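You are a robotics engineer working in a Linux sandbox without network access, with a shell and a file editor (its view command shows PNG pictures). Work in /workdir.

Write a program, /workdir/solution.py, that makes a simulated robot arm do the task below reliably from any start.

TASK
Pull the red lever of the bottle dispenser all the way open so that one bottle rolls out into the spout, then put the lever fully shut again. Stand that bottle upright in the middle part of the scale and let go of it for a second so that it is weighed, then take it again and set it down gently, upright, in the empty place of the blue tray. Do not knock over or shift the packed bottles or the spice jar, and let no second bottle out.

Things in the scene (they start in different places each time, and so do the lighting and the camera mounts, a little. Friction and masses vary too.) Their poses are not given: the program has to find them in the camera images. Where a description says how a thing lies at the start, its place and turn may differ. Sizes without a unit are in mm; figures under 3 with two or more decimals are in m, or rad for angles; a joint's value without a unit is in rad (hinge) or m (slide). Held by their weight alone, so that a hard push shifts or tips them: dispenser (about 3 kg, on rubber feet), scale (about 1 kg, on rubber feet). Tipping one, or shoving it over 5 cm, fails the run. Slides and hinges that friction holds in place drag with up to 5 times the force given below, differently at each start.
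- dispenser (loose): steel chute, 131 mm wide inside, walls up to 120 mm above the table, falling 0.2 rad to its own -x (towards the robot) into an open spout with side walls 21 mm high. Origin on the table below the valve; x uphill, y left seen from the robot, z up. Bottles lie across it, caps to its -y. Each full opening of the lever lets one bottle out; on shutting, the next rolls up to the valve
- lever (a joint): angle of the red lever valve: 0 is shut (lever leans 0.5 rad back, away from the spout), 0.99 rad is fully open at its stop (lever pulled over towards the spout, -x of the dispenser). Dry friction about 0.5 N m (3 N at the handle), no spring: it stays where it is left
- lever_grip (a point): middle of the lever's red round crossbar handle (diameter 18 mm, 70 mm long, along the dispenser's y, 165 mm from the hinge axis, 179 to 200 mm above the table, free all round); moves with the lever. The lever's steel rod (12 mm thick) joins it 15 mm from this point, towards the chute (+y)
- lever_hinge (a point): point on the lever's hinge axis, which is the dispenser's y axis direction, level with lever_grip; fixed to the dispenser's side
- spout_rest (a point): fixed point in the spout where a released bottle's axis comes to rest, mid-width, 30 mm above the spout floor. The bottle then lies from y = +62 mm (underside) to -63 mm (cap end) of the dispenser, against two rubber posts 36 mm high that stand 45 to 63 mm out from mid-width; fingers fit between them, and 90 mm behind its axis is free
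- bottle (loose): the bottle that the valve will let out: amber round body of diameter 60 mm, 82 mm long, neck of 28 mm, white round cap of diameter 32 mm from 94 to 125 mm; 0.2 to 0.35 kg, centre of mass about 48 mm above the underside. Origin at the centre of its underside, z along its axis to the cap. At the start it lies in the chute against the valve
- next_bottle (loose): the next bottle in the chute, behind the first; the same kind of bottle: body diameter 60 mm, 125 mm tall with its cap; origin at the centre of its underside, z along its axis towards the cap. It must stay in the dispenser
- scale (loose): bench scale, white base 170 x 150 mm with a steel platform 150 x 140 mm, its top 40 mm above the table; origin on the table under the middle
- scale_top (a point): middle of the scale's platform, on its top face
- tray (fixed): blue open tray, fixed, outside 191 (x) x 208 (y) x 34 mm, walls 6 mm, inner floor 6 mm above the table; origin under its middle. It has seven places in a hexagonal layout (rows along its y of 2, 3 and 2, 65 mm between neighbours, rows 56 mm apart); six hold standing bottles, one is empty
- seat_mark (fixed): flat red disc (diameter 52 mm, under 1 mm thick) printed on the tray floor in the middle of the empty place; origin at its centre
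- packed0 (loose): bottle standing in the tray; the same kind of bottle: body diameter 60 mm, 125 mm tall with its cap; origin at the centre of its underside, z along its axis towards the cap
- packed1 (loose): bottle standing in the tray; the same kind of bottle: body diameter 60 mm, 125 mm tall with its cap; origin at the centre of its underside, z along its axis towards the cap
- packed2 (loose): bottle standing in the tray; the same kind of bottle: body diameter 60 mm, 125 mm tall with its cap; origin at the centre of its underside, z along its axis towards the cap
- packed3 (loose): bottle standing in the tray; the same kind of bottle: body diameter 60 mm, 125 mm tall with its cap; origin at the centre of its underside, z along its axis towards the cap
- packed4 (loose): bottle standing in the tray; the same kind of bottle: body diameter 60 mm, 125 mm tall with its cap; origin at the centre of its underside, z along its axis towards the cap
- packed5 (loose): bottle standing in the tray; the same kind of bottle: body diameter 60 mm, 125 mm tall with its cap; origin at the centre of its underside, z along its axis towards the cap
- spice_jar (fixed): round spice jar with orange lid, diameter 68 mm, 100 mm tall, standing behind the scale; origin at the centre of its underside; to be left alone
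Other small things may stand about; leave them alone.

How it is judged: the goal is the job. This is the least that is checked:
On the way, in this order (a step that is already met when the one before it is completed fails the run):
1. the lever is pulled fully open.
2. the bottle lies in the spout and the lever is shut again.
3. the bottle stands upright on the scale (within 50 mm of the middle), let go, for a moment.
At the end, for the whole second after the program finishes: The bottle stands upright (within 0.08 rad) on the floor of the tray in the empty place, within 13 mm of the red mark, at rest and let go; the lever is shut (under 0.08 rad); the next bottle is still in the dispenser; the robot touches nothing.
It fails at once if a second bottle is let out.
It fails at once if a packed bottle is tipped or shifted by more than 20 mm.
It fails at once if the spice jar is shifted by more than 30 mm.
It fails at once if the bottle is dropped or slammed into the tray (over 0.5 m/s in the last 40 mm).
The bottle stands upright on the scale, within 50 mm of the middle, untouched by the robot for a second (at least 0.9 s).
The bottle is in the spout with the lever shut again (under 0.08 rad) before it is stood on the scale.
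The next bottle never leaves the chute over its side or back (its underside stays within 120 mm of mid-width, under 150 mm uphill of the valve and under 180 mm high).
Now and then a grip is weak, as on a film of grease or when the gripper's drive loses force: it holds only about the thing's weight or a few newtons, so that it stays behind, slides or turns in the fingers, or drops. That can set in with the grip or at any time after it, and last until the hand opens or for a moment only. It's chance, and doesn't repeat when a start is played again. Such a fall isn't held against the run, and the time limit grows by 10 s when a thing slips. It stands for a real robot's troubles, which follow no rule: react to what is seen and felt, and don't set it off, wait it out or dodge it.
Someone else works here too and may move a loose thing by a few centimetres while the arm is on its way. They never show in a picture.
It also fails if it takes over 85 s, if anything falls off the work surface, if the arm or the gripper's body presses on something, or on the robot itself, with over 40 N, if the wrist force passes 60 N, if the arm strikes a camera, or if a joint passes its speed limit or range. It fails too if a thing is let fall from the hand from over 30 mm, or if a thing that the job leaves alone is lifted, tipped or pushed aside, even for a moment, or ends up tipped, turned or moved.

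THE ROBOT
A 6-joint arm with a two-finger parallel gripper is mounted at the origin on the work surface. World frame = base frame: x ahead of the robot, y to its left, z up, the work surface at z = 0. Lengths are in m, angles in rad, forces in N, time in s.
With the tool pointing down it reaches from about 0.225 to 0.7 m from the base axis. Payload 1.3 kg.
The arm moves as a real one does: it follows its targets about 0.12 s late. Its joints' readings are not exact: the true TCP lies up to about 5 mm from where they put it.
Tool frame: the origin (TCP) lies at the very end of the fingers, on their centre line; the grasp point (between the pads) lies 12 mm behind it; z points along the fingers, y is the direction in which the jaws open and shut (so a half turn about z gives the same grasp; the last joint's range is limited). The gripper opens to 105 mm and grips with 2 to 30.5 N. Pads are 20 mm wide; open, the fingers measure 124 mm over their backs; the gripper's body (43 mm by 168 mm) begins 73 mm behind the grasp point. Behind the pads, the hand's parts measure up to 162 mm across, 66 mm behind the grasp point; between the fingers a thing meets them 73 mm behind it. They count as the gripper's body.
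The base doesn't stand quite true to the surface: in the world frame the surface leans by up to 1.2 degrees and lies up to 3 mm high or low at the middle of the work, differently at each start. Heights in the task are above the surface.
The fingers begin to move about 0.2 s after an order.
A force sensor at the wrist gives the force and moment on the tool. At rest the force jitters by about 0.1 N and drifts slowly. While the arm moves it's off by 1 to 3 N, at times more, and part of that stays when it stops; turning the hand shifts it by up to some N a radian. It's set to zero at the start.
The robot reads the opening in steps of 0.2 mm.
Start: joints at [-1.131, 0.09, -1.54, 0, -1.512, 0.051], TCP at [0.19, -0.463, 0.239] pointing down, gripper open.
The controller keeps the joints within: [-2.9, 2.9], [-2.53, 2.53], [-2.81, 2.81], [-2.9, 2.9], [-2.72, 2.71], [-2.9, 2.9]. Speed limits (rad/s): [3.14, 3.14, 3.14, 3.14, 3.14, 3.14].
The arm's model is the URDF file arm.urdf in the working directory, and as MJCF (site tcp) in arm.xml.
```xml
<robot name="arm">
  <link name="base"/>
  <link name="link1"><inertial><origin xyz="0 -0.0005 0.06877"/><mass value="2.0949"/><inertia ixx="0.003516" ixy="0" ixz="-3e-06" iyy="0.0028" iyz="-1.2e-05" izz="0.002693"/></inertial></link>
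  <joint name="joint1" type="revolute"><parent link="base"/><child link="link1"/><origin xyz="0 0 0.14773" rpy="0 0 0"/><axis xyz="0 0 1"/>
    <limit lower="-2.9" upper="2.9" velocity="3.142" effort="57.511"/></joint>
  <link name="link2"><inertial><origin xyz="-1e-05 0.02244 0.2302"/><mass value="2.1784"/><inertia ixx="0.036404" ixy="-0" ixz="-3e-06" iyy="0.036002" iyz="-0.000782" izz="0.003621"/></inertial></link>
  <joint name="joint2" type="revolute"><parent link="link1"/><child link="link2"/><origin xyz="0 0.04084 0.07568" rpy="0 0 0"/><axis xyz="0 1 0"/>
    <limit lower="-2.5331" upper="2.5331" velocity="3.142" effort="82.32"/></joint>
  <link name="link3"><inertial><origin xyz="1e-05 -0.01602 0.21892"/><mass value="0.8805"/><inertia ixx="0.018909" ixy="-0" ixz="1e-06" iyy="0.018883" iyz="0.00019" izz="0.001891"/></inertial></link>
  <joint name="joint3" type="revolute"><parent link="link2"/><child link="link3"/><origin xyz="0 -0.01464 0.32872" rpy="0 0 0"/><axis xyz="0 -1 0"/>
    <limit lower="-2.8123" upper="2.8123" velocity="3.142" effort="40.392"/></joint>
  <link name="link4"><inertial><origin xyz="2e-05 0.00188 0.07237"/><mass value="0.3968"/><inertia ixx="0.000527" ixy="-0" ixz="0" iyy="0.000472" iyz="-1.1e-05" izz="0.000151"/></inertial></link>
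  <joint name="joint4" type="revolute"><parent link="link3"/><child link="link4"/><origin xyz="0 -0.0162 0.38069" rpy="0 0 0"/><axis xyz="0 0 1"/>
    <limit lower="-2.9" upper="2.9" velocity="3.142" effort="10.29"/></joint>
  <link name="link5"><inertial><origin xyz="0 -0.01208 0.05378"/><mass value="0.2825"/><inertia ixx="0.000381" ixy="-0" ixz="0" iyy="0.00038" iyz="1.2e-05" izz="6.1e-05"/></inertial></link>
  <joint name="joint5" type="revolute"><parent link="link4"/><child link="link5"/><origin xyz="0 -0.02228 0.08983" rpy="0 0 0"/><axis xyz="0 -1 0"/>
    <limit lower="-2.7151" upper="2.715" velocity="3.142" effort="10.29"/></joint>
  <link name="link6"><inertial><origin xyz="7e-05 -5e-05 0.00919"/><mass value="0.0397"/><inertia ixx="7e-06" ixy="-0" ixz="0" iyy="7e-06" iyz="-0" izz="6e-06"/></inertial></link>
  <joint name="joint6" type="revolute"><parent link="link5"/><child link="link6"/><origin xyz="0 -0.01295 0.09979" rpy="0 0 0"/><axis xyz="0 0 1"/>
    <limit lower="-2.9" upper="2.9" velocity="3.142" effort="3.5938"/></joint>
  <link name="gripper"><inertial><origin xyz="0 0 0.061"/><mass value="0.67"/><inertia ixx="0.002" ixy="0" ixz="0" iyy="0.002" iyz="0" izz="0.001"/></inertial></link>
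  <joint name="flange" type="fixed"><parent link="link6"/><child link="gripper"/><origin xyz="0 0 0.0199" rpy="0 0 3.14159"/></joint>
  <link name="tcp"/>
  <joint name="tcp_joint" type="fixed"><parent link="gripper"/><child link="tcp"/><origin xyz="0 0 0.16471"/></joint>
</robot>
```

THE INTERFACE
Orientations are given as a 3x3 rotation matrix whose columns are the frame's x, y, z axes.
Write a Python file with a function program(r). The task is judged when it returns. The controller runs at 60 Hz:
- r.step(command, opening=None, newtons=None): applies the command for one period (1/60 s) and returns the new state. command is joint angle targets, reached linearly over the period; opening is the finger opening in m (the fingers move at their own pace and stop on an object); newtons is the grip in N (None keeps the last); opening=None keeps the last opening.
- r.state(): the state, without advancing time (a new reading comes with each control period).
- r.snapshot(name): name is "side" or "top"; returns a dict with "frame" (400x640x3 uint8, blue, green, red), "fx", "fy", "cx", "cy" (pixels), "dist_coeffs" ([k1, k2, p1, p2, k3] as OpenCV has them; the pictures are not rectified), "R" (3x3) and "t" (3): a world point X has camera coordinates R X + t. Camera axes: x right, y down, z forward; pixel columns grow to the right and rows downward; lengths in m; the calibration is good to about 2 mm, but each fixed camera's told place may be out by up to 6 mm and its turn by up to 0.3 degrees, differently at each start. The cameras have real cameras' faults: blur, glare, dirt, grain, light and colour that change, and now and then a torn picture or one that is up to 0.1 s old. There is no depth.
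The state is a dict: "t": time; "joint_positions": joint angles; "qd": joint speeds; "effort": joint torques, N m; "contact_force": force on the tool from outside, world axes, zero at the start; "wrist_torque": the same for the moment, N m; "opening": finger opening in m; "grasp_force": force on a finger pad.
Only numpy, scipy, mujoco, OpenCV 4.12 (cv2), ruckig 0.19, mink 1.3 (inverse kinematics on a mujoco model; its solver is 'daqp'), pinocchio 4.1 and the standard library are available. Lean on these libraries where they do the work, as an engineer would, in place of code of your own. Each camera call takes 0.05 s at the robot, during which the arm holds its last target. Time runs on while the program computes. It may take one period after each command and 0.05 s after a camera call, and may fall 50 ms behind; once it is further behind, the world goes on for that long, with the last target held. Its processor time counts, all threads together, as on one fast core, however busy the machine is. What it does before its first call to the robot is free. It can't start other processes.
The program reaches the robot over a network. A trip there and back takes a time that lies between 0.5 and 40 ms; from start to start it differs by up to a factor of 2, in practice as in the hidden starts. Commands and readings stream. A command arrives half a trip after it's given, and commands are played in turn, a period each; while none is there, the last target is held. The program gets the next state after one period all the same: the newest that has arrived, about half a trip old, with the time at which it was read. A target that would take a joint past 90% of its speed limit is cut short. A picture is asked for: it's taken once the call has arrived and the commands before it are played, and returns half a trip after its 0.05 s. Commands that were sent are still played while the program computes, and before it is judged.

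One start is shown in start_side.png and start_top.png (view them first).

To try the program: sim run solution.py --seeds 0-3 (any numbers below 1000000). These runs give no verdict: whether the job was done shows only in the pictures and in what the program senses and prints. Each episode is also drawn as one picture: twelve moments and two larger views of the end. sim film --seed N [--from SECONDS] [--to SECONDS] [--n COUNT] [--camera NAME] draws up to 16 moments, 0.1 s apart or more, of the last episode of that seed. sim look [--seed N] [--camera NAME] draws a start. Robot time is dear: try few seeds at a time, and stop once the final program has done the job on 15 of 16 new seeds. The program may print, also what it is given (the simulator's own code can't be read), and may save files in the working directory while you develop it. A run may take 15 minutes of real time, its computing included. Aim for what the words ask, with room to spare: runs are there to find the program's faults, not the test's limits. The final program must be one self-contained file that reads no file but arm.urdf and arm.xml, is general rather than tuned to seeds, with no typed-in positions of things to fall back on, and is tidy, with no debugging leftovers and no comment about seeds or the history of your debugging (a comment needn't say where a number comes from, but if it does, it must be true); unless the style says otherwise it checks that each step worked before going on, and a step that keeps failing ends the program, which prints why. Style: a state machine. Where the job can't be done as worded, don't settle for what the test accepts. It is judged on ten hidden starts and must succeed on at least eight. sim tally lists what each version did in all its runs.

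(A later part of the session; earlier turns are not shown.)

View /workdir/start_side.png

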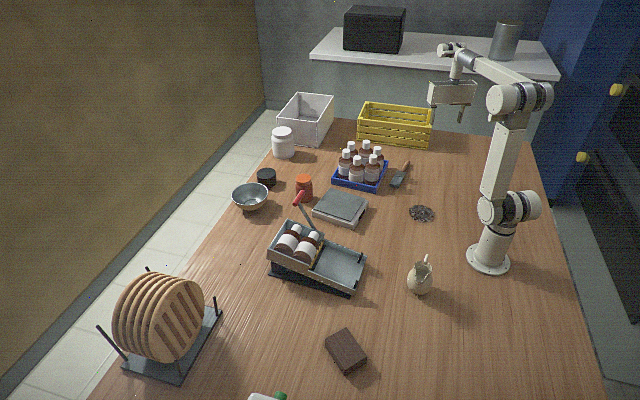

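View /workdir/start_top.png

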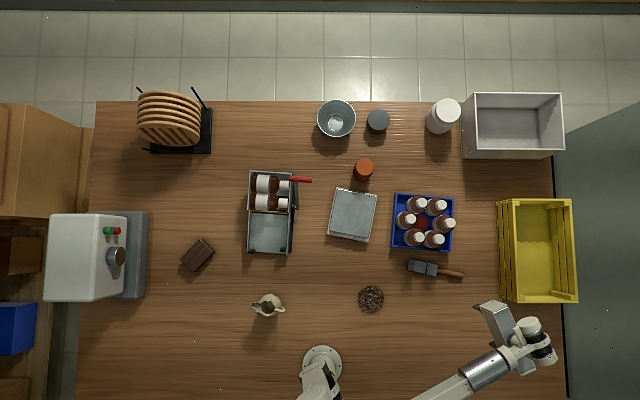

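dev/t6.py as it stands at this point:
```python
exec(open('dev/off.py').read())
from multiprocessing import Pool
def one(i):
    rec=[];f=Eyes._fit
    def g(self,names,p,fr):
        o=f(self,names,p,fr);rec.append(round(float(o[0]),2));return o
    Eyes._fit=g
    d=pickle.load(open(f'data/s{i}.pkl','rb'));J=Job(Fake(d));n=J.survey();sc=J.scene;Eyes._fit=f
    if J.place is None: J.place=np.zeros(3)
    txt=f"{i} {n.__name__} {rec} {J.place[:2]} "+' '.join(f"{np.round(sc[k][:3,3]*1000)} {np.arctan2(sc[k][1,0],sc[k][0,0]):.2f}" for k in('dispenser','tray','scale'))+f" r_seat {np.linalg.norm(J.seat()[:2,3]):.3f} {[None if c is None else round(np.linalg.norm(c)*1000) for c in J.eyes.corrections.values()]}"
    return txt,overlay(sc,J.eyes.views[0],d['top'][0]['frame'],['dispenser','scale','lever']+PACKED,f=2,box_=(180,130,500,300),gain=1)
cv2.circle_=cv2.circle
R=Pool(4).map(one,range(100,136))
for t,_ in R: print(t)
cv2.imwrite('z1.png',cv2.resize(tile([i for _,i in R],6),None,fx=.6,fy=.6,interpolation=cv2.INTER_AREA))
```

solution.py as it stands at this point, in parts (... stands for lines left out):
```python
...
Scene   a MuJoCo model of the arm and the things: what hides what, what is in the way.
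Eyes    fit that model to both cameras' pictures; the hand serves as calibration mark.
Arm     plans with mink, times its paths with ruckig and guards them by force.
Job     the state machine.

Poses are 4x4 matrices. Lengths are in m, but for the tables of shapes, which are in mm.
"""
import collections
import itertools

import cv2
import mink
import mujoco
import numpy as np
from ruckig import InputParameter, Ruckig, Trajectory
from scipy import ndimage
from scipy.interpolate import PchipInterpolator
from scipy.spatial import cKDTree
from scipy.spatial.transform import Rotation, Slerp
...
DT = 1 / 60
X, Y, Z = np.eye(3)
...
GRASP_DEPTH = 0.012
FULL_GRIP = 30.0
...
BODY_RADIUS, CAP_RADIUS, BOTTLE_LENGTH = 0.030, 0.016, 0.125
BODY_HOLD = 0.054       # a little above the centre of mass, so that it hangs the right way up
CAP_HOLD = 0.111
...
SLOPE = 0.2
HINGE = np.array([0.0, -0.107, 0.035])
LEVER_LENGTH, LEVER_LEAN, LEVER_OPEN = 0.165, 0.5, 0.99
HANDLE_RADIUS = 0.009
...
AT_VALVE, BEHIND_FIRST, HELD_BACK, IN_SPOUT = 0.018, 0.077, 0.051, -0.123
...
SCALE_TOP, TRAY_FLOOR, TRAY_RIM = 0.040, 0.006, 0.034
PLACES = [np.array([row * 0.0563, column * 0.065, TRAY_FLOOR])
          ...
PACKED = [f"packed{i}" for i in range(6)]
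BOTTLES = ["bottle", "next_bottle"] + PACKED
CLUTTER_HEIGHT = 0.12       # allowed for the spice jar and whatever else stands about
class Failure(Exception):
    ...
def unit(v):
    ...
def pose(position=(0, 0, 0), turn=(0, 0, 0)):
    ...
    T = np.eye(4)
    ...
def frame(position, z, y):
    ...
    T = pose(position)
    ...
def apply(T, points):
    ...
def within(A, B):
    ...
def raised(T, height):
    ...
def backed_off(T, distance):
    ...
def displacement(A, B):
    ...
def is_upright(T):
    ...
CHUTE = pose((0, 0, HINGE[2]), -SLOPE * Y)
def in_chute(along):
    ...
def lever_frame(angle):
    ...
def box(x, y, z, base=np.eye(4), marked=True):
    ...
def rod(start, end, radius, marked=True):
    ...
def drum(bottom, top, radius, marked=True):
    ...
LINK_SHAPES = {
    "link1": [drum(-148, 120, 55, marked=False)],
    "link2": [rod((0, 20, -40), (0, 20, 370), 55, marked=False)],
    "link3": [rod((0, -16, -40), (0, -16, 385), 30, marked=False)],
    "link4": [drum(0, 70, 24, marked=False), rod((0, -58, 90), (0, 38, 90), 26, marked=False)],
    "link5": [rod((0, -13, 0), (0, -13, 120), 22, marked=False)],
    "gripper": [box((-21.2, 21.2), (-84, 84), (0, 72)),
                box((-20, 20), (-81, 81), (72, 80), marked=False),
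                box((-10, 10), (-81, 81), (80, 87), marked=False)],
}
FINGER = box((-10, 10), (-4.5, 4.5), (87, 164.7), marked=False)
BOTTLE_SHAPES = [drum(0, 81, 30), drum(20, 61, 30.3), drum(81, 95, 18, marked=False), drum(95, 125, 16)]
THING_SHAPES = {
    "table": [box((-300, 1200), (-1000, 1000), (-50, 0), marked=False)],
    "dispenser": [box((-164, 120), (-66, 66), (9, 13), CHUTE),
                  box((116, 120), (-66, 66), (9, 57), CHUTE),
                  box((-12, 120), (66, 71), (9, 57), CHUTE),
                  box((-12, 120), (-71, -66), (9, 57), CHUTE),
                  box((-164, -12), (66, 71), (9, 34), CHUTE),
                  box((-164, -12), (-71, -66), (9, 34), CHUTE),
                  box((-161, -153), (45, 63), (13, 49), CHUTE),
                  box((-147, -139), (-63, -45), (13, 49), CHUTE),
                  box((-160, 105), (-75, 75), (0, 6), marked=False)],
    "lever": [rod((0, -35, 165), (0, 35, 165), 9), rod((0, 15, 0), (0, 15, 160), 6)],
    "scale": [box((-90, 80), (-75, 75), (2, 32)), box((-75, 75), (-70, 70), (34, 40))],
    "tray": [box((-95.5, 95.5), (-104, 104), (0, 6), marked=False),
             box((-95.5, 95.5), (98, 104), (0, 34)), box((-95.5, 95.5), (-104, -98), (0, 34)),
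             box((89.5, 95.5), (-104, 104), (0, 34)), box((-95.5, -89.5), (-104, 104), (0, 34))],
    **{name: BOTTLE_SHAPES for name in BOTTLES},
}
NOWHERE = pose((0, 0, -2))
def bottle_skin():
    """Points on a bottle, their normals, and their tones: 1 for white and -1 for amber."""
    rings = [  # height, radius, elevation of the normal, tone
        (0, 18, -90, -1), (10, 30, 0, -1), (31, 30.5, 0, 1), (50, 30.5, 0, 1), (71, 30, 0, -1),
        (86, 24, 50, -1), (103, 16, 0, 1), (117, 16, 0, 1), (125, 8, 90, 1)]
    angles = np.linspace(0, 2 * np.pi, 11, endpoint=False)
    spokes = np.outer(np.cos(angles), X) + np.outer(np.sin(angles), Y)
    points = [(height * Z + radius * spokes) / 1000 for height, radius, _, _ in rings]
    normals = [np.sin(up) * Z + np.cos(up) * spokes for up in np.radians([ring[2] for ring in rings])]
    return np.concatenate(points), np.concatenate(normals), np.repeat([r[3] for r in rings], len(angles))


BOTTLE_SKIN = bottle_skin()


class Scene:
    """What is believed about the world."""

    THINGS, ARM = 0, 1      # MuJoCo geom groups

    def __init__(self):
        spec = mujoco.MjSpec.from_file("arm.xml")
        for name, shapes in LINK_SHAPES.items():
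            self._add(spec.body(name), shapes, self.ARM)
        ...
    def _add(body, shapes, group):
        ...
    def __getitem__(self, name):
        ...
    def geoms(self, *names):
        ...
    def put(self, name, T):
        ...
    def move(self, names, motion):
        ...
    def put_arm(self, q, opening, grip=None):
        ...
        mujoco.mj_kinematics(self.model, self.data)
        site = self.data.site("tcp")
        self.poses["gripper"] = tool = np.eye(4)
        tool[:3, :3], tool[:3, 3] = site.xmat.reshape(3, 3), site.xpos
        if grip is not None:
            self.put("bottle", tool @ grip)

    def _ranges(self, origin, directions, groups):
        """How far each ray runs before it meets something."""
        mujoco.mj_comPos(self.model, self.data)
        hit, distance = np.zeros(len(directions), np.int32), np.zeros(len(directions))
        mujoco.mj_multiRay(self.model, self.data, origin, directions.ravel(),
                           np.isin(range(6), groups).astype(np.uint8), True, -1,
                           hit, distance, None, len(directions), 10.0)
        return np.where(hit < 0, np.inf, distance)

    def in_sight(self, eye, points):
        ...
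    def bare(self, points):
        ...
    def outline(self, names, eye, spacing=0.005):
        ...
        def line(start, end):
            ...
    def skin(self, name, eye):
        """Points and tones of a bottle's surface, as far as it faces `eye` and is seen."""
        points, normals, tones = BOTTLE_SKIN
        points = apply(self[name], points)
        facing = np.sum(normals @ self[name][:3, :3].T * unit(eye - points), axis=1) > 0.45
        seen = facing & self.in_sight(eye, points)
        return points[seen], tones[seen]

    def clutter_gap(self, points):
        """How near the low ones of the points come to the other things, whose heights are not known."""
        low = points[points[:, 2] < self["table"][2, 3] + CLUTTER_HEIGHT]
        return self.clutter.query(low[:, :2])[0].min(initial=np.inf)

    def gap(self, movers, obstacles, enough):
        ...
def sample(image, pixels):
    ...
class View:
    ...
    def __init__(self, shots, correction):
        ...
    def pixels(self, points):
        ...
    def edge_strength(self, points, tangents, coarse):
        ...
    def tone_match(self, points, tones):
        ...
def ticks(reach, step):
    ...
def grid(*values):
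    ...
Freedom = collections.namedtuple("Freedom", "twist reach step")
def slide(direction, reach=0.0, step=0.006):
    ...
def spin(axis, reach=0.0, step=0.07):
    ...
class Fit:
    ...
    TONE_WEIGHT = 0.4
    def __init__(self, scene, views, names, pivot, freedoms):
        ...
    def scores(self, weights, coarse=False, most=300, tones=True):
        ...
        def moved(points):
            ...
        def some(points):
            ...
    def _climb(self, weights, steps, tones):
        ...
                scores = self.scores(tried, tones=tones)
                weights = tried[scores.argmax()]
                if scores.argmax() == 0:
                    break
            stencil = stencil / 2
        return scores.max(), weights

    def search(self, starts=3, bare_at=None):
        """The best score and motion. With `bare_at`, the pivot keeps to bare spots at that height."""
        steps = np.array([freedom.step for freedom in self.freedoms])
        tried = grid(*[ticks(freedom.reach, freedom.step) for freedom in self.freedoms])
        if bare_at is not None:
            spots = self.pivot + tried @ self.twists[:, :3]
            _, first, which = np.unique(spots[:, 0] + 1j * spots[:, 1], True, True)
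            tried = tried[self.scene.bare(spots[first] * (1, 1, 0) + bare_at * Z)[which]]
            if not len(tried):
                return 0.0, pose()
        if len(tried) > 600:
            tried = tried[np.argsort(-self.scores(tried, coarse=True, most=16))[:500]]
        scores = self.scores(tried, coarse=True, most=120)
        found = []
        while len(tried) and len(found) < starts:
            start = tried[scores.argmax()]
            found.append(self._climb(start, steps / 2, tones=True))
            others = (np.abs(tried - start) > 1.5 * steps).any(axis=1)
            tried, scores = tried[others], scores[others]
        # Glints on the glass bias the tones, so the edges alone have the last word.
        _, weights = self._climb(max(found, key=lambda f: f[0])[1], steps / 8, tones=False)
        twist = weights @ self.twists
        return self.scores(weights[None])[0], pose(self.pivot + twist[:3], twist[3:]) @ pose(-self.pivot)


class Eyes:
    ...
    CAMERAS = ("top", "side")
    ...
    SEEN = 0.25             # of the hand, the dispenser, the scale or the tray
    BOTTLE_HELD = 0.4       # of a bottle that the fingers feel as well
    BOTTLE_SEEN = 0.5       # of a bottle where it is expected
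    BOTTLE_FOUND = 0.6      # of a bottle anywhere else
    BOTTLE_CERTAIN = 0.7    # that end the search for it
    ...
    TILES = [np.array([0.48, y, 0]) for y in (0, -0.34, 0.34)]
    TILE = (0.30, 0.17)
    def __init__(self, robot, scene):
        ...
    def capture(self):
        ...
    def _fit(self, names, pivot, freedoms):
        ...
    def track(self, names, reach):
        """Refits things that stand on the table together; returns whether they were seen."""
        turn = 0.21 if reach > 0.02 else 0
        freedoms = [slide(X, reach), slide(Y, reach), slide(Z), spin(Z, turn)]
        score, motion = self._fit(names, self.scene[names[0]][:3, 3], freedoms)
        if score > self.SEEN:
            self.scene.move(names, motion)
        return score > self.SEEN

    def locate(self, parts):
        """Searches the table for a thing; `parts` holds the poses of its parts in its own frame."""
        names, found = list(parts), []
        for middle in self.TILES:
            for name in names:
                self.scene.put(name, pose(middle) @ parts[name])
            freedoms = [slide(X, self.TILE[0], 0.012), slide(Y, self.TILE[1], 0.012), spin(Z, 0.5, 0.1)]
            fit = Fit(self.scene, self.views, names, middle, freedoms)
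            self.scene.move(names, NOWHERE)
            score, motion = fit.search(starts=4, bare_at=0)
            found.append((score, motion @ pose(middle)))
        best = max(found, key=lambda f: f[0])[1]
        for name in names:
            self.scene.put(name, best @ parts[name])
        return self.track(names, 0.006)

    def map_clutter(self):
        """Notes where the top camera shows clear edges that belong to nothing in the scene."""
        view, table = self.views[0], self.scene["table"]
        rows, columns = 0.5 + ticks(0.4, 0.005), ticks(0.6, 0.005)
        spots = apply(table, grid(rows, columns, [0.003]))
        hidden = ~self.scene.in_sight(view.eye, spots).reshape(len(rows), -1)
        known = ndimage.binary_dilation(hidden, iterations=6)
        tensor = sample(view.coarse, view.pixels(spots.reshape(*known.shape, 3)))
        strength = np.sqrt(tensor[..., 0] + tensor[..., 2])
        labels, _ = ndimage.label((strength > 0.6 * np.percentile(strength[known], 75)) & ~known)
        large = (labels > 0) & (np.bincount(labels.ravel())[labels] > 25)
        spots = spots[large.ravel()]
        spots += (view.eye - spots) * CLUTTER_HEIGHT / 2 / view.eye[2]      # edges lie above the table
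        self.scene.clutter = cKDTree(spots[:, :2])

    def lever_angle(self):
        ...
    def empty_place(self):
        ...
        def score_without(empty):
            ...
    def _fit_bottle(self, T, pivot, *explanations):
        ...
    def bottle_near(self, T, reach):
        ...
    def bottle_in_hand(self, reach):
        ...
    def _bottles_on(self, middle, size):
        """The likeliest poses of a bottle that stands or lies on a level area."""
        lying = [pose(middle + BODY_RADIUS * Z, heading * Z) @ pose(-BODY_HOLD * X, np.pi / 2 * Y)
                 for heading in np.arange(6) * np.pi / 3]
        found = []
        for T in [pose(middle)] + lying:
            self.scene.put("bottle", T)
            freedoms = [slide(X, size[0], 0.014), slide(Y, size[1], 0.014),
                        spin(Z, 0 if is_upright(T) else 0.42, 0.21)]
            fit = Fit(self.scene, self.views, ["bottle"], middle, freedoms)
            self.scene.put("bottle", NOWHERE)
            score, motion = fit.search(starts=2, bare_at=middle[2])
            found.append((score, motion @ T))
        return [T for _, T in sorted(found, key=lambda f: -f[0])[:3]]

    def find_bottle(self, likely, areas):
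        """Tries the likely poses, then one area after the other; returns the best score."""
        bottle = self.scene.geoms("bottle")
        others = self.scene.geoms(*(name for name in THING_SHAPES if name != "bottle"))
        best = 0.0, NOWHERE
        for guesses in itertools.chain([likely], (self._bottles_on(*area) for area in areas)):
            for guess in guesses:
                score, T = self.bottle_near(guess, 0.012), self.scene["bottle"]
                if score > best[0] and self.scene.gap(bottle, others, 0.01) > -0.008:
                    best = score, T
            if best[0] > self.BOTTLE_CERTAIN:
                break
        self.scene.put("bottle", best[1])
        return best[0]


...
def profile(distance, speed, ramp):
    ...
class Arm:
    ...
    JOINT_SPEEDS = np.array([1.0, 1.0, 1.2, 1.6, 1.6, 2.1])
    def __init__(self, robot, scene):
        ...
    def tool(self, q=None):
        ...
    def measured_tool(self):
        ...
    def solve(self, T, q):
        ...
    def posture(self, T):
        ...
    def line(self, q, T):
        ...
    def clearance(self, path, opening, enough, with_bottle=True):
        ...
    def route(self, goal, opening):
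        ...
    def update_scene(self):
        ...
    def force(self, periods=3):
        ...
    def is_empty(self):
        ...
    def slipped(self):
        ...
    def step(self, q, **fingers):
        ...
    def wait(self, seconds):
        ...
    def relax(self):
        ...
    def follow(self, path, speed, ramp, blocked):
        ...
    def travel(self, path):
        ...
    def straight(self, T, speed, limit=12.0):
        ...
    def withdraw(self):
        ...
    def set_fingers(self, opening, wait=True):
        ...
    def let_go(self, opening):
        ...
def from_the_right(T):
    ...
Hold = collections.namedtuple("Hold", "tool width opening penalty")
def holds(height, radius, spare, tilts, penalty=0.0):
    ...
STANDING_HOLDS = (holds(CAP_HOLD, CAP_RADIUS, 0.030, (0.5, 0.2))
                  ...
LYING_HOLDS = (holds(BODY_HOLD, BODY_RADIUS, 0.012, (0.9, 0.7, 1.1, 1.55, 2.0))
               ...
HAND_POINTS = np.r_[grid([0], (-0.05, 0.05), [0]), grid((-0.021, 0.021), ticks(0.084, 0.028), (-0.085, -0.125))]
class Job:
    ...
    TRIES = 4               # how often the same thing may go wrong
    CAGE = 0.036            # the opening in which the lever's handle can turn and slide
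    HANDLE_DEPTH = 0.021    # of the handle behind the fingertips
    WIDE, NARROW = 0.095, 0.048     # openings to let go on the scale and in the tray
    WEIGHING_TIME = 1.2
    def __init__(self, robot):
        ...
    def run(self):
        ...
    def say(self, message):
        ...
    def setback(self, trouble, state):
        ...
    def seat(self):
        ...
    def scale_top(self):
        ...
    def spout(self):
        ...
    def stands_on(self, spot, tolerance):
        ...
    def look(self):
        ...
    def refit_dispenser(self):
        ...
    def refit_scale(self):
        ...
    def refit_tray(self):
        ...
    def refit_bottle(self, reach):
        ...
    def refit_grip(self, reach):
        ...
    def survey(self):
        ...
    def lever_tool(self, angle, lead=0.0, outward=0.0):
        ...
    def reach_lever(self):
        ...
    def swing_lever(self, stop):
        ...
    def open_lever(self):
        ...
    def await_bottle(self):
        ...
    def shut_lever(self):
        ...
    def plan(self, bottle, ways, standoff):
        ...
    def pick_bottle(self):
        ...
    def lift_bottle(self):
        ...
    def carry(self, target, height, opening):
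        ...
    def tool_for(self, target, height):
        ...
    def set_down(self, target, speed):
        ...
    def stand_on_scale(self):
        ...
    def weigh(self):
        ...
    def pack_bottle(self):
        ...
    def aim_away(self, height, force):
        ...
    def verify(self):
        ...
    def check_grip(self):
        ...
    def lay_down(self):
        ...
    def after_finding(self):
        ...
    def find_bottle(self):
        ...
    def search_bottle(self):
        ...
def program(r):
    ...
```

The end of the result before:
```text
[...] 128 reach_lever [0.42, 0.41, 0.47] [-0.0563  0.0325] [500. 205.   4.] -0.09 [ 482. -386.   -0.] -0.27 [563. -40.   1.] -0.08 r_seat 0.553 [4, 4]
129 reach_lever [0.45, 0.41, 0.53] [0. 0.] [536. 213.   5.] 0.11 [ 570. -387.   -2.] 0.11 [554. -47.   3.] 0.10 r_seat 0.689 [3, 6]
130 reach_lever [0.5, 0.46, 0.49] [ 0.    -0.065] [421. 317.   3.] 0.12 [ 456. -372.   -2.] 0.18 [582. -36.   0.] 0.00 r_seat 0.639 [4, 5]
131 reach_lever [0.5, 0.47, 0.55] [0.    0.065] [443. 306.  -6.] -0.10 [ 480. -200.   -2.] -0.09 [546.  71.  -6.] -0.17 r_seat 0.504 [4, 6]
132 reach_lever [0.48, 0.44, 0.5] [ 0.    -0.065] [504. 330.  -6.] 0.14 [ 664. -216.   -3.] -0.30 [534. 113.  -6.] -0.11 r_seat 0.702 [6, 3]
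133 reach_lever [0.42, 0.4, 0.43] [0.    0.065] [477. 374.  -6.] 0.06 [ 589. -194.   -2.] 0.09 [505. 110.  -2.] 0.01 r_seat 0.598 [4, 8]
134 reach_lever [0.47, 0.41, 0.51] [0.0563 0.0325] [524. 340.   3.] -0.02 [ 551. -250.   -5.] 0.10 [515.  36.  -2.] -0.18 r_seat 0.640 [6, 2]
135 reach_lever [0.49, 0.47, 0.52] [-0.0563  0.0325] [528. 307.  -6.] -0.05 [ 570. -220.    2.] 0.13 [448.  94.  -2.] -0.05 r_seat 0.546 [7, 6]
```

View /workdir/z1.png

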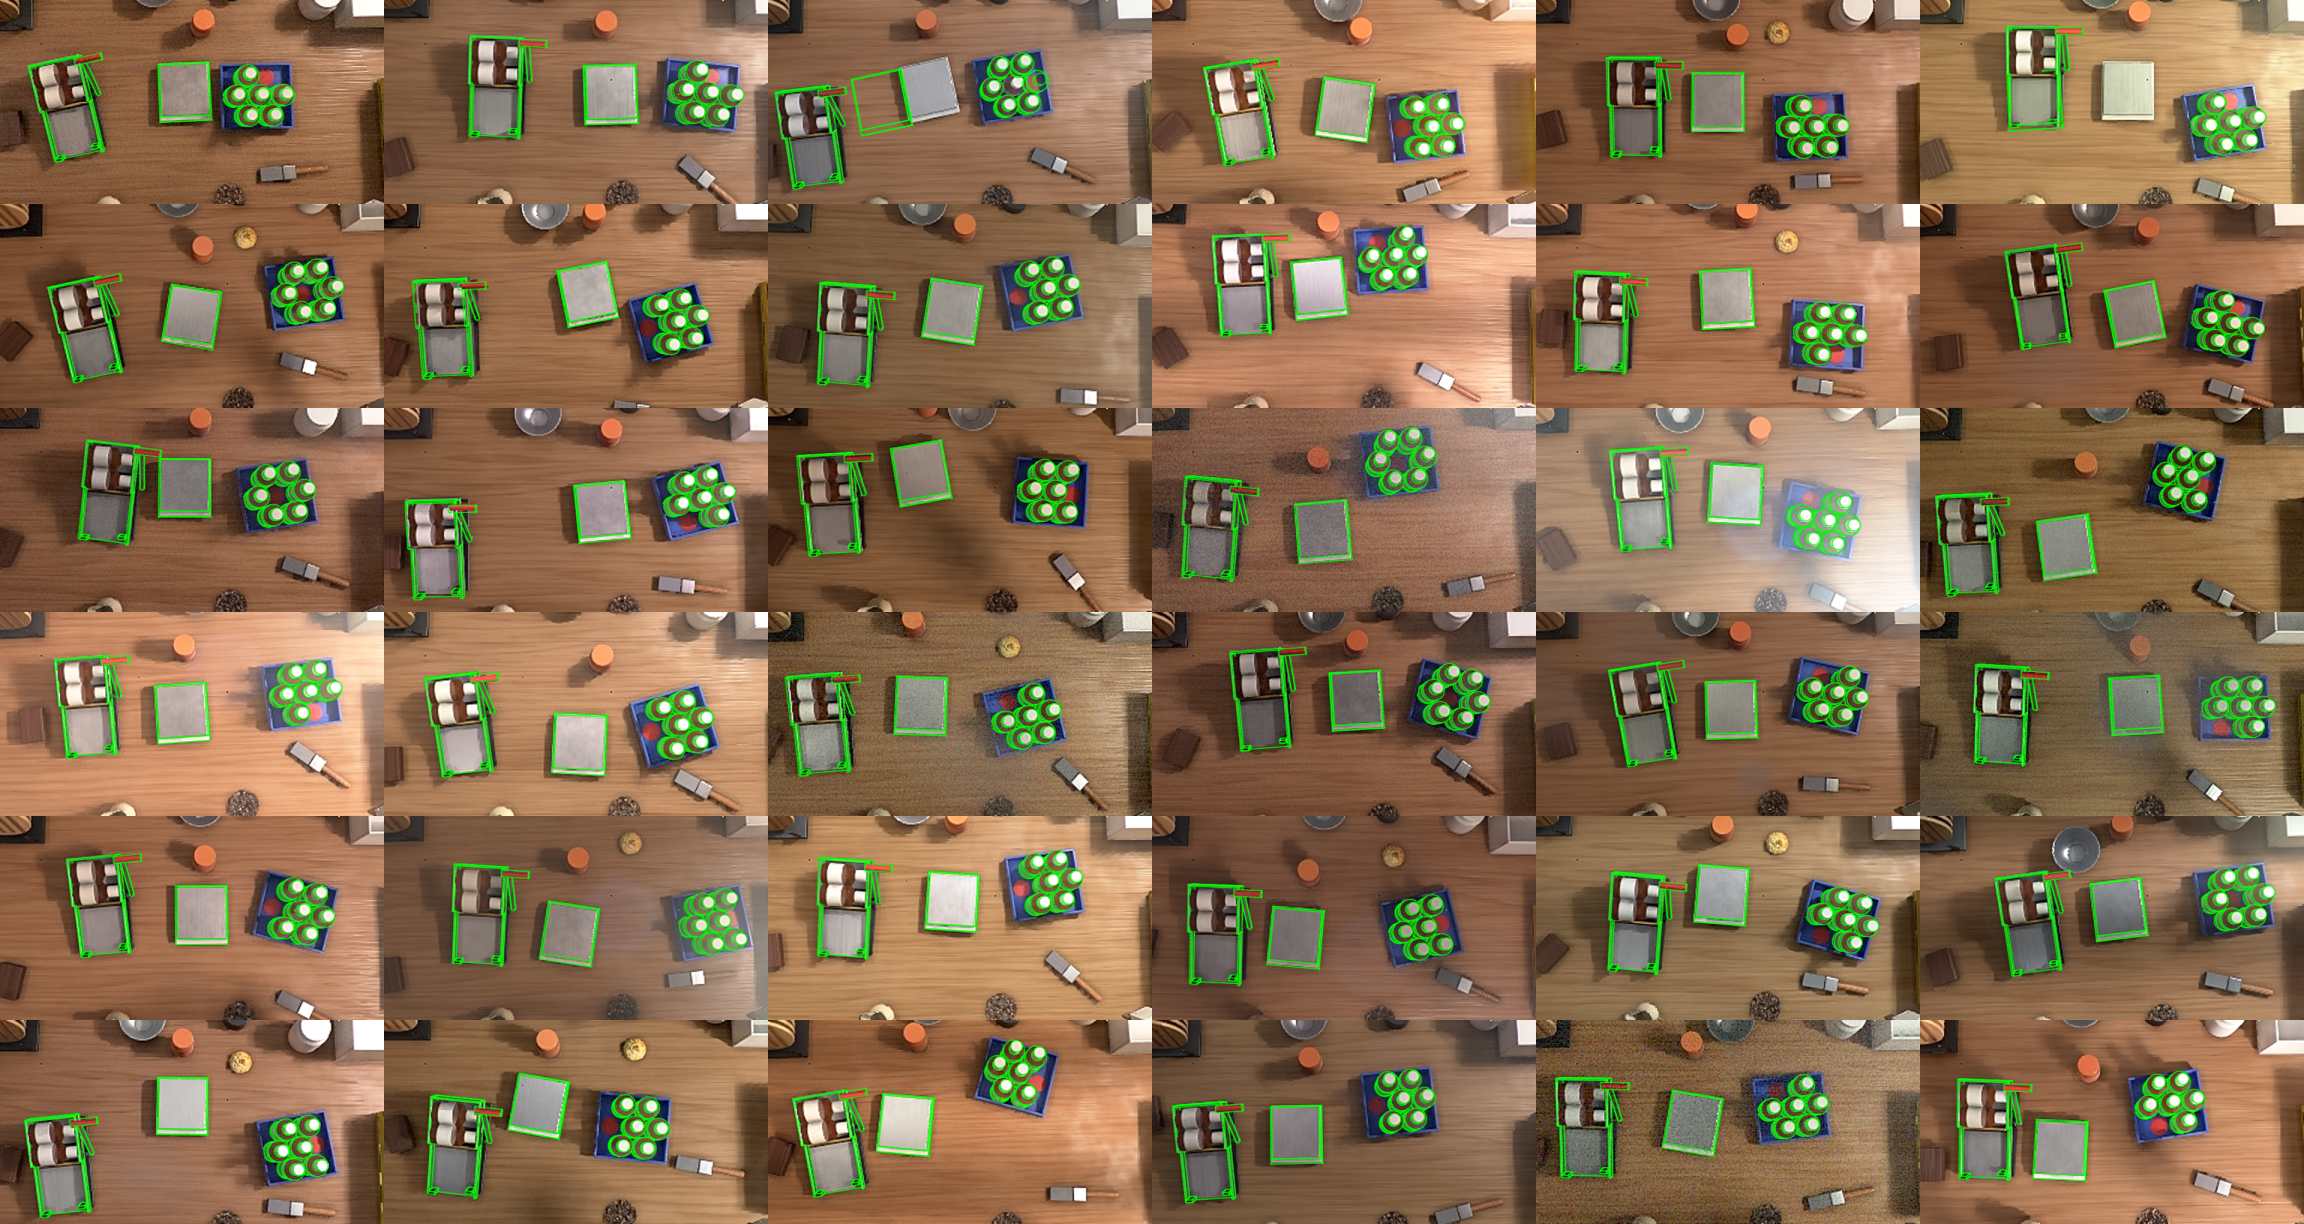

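```bash
cd /workdir; python3 - <<'E'
exec(open('dev/ed.py').read())
rep("import collections\n","import collections\nimport contextlib\n")
rep("    THINGS, ARM = 0, 1      # MuJoCo geom groups","    THINGS, ARM, UNSEEN = range(3)      # MuJoCo geom groups")
rep('''    def _ranges(self''','''    @contextlib.contextmanager
    def alone(self, names):
        """Lets rays pass through everything but the named things."""
        groups = self.model.geom_group.copy()
        self.model.geom_group[:] = self.UNSEEN
        self.model.geom_group[self.geoms(*names)] = self.THINGS
        yield
        self.model.geom_group[:] = groups

    def _ranges(self''')
rep('''    def clutter_gap(''','''    def has_room(self, names):
        """Whether the named things can be where they are put, without sticking in others."""
        others = self.geoms(*(name for name in THING_SHAPES if name not in names))
        return self.gap(self.geoms(*names), others, 0.01) > -0.008

    def clutter_gap(''')
rep('''        bottle = self.scene.geoms("bottle")
        others = self.scene.geoms(*(name for name in THING_SHAPES if name != "bottle"))
''','')
rep('self.scene.gap(bottle, others, 0.01) > -0.008','self.scene.has_room(["bottle"])')
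rep("slide(Y, reach), slide(Z), spin(Z, turn)]","slide(Y, reach), slide(Z, 0, 0.01), spin(Z, turn)]")
between('    def locate(','    def map_clutter(','''    def _sweep(self, names, middle, size, step, turn):
        """Slides and turns things, put at `middle`, over the bare part of a level area.

        Returns the best score and motion.
        """
        freedoms = [slide(X, size[0], step), slide(Y, size[1], step), turn]
        with self.scene.alone(names):
            fit = Fit(self.scene, self.views, names, middle, freedoms)
        self.scene.move(names, NOWHERE)
        return fit.search(starts=4 if len(names) > 1 or names[0] != "bottle" else 2, bare_at=middle[2])

    def locate(self, parts):
        """Searches the table for a thing; `parts` holds the poses of its parts in its own frame."""
        def put(T):
            for name, part in parts.items():
                self.scene.put(name, T @ part)

        names, best = list(parts), (0.0, NOWHERE)
        for middle in self.TILES:
            put(pose(middle))
            score, motion = self._sweep(names, middle, self.TILE, 0.012, spin(Z, 0.5, 0.1))
            put(motion @ pose(middle))
            if score > best[0] and self.scene.has_room(names):
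                best = score, motion @ pose(middle)
        put(best[1])
        return self.track(names, 0.006)

''')
rep('starts=4 if len(names) > 1 or names[0] != "bottle" else 2, ','')
between('''            freedoms = [slide(X, size[0], 0.014)''','''            found.append((score, motion @ T))''','''            score, motion = self._sweep(["bottle"], middle, size, 0.014, spin(Z, 0 if is_upright(T) else 0.42, 0.21))
''')
rep("def search(self, starts=3, bare_at=None):","def search(self, bare_at=None):");rep("len(found) < starts","len(found) < 3")
save()
E
cp data/s0.pkl /tmp/; sed -i 's/range(100,136)/list(range(100,136))+list(range(12))/' dev/t6.py; OMP_NUM_THREADS=1 OPENBLAS_NUM_THREADS=1 python3 dev/t6.py | cut -c1-150
cat > dev/t13.py <<'E'
exec(open('dev/off.py').read())
for seed in (8,9,11,12):
    G=load(seed)
    for k,L in enumerate(G['looks']):
        if L['before']['bottle'][2,3]<-1 and k>0 or k==len(G['looks'])-1:
            sc,E=restore(L);was=sc['bottle'];sc.put('bottle',NOWHERE);t=time.process_time()
            areas=[(apply(sc['scale'],.04*Z),(.08,.08)),*[(apply(sc['table'],m),Eyes.TILE) for m in Eyes.TILES],(apply(sc['dispenser']@CHUTE,(-.09,0,.02)),(.07,.07)),(apply(sc['tray'],.115*Z),(.1,.1))]
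            s=E.find_bottle([sc['dispenser']@in_chute(IN_SPOUT)],areas);print(seed,k,round(s,2),fmt(sc['bottle']),'|',fmt(was),round(time.process_time()-t,1))
E
python3 dev/t13.py
```

```text
100 reach_lever [0.49, 0.45, 0.52] [ 0.0563 -0.0325] [525. 295.  -4.] 0.20 [ 524. -255.    0.] -0.01 [547. -46.  -1.] 0.02 r_seat 0.648 [9, 7]
101 reach_lever [0.5, 0.42, 0.53] [ 0.0563 -0.0325] [556. 189.  -6.] -0.04 [ 518. -394.   -1.] -0.10 [ 522. -135.   -4.] 0.04 r_seat 0.716 [2, 6]
102 reach_lever [0.44, 0.41, 0.44] [ 0.    -0.065] [448. 369.   3.] 0.10 [ 559. -223.   -4.] 0.13 [560.  24.  -2.] 0.20 r_seat 0.636 [6, 9]
103 reach_lever [0.47, 0.38, 0.5] [0.    0.065] [487. 236. -10.] 0.14 [ 416. -296.  -10.] 0.09 [472. -67.  -9.] -0.16 r_seat 0.471 [11, 2]
104 reach_lever [0.48, 0.42, 0.39] [ 0.0563 -0.0325] [515. 198.  -9.] 0.00 [ 440. -301.   -9.] 0.04 [512. -35.  -6.] 0.00 r_seat 0.597 [2, 8]
105 reach_lever [0.43, 0.37, 0.35] [ 0.0563 -0.0325] [606. 179.  -3.] 0.00 [ 459. -365.    0.] 0.17 [551. -90.  -1.] -0.00 r_seat 0.648 [13, 4]
106 reach_lever [0.5, 0.48, 0.46] [0. 0.] [477. 266.  -2.] 0.18 [ 539. -376.   -6.] 0.11 [485. -45.  -4.] -0.20 r_seat 0.657 [3, 6]
107 reach_lever [0.43, 0.45, 0.57] [0.    0.065] [463. 307. -10.] 0.04 [ 451. -349.   -6.] 0.25 [ 542. -106.  -10.] 0.19 r_seat 0.521 [5, 6]
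108 reach_lever [0.5, 0.42, 0.53] [0.    0.065] [468. 272.   5.] -0.05 [ 580. -276.    2.] 0.22 [523. -21.   4.] -0.13 r_seat 0.604 [5, 7]
109 reach_lever [0.48, 0.43, 0.51] [0.0563 0.0325] [582. 225.  -6.] 0.07 [ 645. -202.    2.] 0.10 [561.   6.  -2.] 0.14 r_seat 0.717 [11, 3]
110 reach_lever [0.48, 0.44, 0.5] [-0.0563 -0.0325] [498. 324.  -4.] -0.04 [ 438. -320.   -5.] -0.07 [547. -30.  -1.] 0.05 r_seat 0.515 [8, 17]
111 reach_lever [0.51, 0.43, 0.44] [ 0.0563 -0.0325] [576. 155.   0.] 0.12 [ 463. -388.    4.] -0.25 [ 502. -126.    4.] 0.17 r_seat 0.669 [8, 8]
112 reach_lever [0.47, 0.45, 0.54] [0. 0.] [571. 183.  -6.] -0.11 [ 544. -300.   -1.] 0.16 [571. -31.  -1.] 0.01 r_seat 0.622 [5, 9]
113 reach_lever [0.46, 0.43, 0.52] [-0.0563  0.0325] [431. 369.   6.] 0.02 [ 546. -386.   -4.] 0.24 [ 520. -109.   -1.] 0.09 r_seat 0.608 [6, 11]
114 reach_lever [0.48, 0.44, 0.47] [ 0.    -0.065] [532. 320.  -9.] 0.07 [ 552. -308.   -5.] -0.05 [608.  68.  -9.] 0.19 r_seat 0.664 [8, 6]
115 reach_lever [0.44, 0.38, 0.39] [0. 0.] [473. 322.  -1.] -0.12 [ 629. -211.   -2.] 0.11 [439.  12.   1.] 0.06 r_seat 0.664 [1, 6]
116 reach_lever [0.47, 0.34, 0.43] [0.0563 0.0325] [558. 191.   4.] 0.04 [ 458. -313.    2.] -0.23 [547. -74.   6.] -0.09 r_seat 0.598 [None, 4]
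117 reach_lever [0.49, 0.45, 0.53] [ 0.    -0.065] [461. 363.   8.] 0.03 [ 615. -258.   -5.] -0.25 [430.  90.   4.] 0.14 r_seat 0.679 [5, 3]
118 reach_lever [0.49, 0.4, 0.48] [-0.0563 -0.0325] [549. 272.   5.] 0.04 [ 542. -350.   -2.] 0.09 [505.  -0.   2.] 0.04 r_seat 0.624 [2, 3]
119 reach_lever [0.46, 0.43, 0.52] [0.    0.065] [504. 297.   2.] 0.11 [ 474. -313.   -2.] 0.28 [428. -43.  -2.] -0.05 r_seat 0.521 [5, 8]
120 reach_lever [0.49, 0.39, 0.49] [0.0563 0.0325] [515. 342. -10.] 0.07 [ 503. -249.   -3.] 0.24 [546.  52.  -8.] -0.05 r_seat 0.587 [7, 7]
121 reach_lever [0.49, 0.46, 0.46] [0. 0.] [602. 178.  -2.] 0.06 [ 573. -376.   -6.] -0.29 [578. -98.   0.] 0.04 r_seat 0.685 [9, 10]
122 reach_lever [0.5, 0.42, 0.51] [0.0563 0.0325] [527. 205.  -4.] 0.13 [ 544. -346.    1.] -0.25 [516. -53.  -1.] -0.00 r_seat 0.690 [6, 11]
123 reach_lever [0.49, 0.34, 0.36] [-0.0563  0.0325] [528. 259.   8.] -0.06 [ 526. -421.   -1.] 0.01 [ 540. -130.    1.] 0.06 r_seat 0.610 [6, 3]
124 reach_lever [0.47, 0.4, 0.5] [0.    0.065] [576. 228.  -6.] 0.09 [ 530. -336.   -9.] -0.25 [528. -65.  -6.] -0.00 r_seat 0.610 [12, 5]
125 reach_lever [0.45, 0.34, 0.51] [ 0.    -0.065] [535. 234.   1.] -0.09 [ 471. -435.   -4.] 0.16 [456. -20.  -2.] -0.18 r_seat 0.694 [6, 4]
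126 reach_lever [0.4, 0.37, 0.49] [0.    0.065] [548. 280.  -5.] -0.08 [ 588. -302.    4.] 0.13 [546. -30.  -2.] -0.07 r_seat 0.626 [6, 6]
127 reach_lever [0.48, 0.4, 0.44] [ 0.    -0.065] [502. 304.  -2.] -0.03 [ 500. -289.   -5.] 0.22 [476.  78.  -6.] -0.08 r_seat 0.623 [1, 8]
128 reach_lever [0.42, 0.41, 0.47] [-0.0563  0.0325] [500. 205.   4.] -0.10 [ 483. -386.   -1.] -0.28 [563. -40.   1.] -0.08 r_seat 0.553 [4, 4]
129 reach_lever [0.45, 0.41, 0.53] [0. 0.] [536. 213.   5.] 0.11 [ 570. -387.   -2.] 0.11 [554. -47.   2.] 0.10 r_seat 0.689 [3, 6]
130 reach_lever [0.5, 0.46, 0.49] [ 0.    -0.065] [420. 317.   2.] 0.12 [ 456. -374.   -3.] 0.17 [582. -37.   0.] -0.00 r_seat 0.641 [4, 5]
131 reach_lever [0.5, 0.47, 0.55] [0.    0.065] [443. 306.  -6.] -0.10 [ 480. -200.   -4.] -0.08 [546.  71.  -6.] -0.17 r_seat 0.504 [4, 6]
132 reach_lever [0.48, 0.44, 0.5] [ 0.    -0.065] [504. 330.  -7.] 0.14 [ 664. -216.   -2.] -0.30 [534. 113.  -7.] -0.12 r_seat 0.702 [6, 3]
133 reach_lever [0.42, 0.4, 0.43] [0.    0.065] [477. 375.  -4.] 0.06 [ 589. -194.   -2.] 0.09 [505. 110.  -2.] 0.01 r_seat 0.598 [4, 8]
134 reach_lever [0.47, 0.41, 0.51] [0.0563 0.0325] [524. 340.   2.] -0.02 [ 551. -249.   -4.] 0.10 [515.  36.  -1.] -0.18 r_seat 0.640 [6, 2]
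135 reach_lever [0.49, 0.47, 0.52] [-0.0563  0.0325] [528. 307.  -6.] -0.04 [ 570. -220.    2.] 0.13 [448.  94.  -1.] -0.06 r_seat 0.546 [7, 6]
0 reach_lever [0.45, 0.44, 0.47] [ 0.0563 -0.0325] [525. 268.   4.] 0.13 [ 568. -276.   -2.] -0.04 [630. -51.   1.] -0.12 r_seat 0.696 [5, 4]
1 reach_lever [0.44, 0.45, 0.48] [ 0.    -0.065] [604. 134.  -6.] -0.02 [ 510. -386.   -2.] -0.13 [ 461. -110.   -2.] -0.02 r_seat 0.674 [9, 2]
2 reach_lever [0.54, 0.5, 0.55] [0. 0.] [550. 169.   2.] 0.07 [ 508. -287.   -5.] -0.18 [521. -52.   1.] 0.05 r_seat 0.583 [7, 13]
3 reach_lever [0.49, 0.49, 0.53] [0. 0.] [472. 305.  -8.] -0.10 [ 427. -229.  -10.] -0.14 [516.  37.  -8.] 0.18 r_seat 0.485 [7, 8]
4 reach_lever [0.45, 0.46, 0.44] [0. 0.] [496. 325.  -2.] 0.07 [ 626. -301.   -2.] 0.06 [432. 105.   1.] -0.05 r_seat 0.694 [4, 6]
5 reach_lever [0.49, 0.44, 0.51] [-0.0563  0.0325] [546. 319.   2.] -0.11 [ 626. -313.   -9.] -0.27 [568. -66.  -2.] 0.13 r_seat 0.639 [2, 3]
6 reach_lever [0.44, 0.43, 0.52] [0.0563 0.0325] [525. 267.   2.] 0.19 [ 542. -350.    0.] -0.03 [426.  52.   2.] 0.12 r_seat 0.679 [4, 2]
7 reach_lever [0.45, 0.47, 0.45] [0. 0.] [506. 327.   1.] -0.04 [ 667. -226.   -4.] 0.30 [563.  91.  -1.] 0.02 r_seat 0.704 [3, 7]
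8 reach_lever [0.49, 0.41, 0.52] [ 0.0563 -0.0325] [592. 189.  -6.] 0.15 [ 459. -315.   -1.] 0.09 [432. -74.  -2.] -0.02 r_seat 0.621 [4, 10]
9 reach_lever [0.48, 0.45, 0.5] [0.    0.065] [546. 287.  -6.] 0.11 [ 574. -275.   -4.] 0.15 [424.  48.  -1.] 0.11 r_seat 0.603 [8, 13]
10 reach_lever [0.48, 0.47, 0.53] [0. 0.] [502. 234.   0.] 0.04 [ 449. -318.   -4.] 0.24 [496.   5.  -1.] 0.16 r_seat 0.550 [1, 5]
11 reach_lever [0.45, 0.38, 0.45] [ 0.0563 -0.0325] [501. 332.  -8.] -0.07 [ 497. -170.   -6.] 0.02 [492.  44.  -7.] 0.11 r_seat 0.589 [None, 11]
8 10 0.74 [448.   43.5  33.4] yaw 0.026 z [1.   0.03 0.  ] | [448.4  43.7  33.8] yaw 0.008 z [1.   0.01 0.  ] 2.0
8 23 0.79 [ 518.  -343.6    6.4] yaw 0.000 z [0. 0. 1.] | [ 518.6 -345.2    3.2] yaw 0.000 z [0. 0. 1.] 2.8
9 15 0.86 [423.9  19.9  69.6] yaw 2.393 z [-0.73  0.68  0.  ] | [423.8  20.   70.4] yaw 2.387 z [-0.73  0.69  0.  ] 0.9
9 25 0.82 [ 569.4 -212.     2.3] yaw 0.000 z [0. 0. 1.] | [ 568.7 -213.9    3. ] yaw 0.000 z [0. 0. 1.] 3.0
11 14 0.42 [420.6 196.6  72.6] yaw -1.602 z [-0.03 -1.    0.  ] | [515.9 245.9  43.3] yaw 1.446 z [0.03 0.98 0.2 ] 5.8
11 15 0.52 [427.1 -36.5 143.9] yaw -1.477 z [ 0.09 -1.    0.  ] | [517.4 246.7  41.6] yaw 1.466 z [0.01 0.96 0.27] 5.5
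11 16 0.49 [ 452.3 -114.4  142.8] yaw 1.707 z [-0.14  0.99  0.  ] | [516.8 249.2  43.6] yaw 1.450 z [0.03 0.96 0.28] 5.6
11 17 0.48 [ 431.8 -120.5  135.6] yaw 1.613 z [-0.04  1.    0.  ] | [515.9 246.2  44.4] yaw 1.440 z [0.04 0.98 0.2 ] 5.0
11 18 0.47 [530.7 -24.9 142. ] yaw -1.367 z [ 0.2  -0.98  0.  ] | [515.9 246.2  44.4] yaw 1.440 z [0.04 0.98 0.2 ] 5.4
12 15 0.86 [ 209.8 -180.1   27. ] yaw -0.969 z [ 0.57 -0.82  0.  ] | [ 209.8 -180.1   27. ] yaw -0.969 z [ 0.57 -0.82  0.  ] 3.3
12 25 0.96 [ 581.9 -231.     6. ] yaw 0.000 z [0. 0. 1.] | [ 578.4 -230.8    7.5] yaw 0.000 z [0. 0. 1.] 2.9
```

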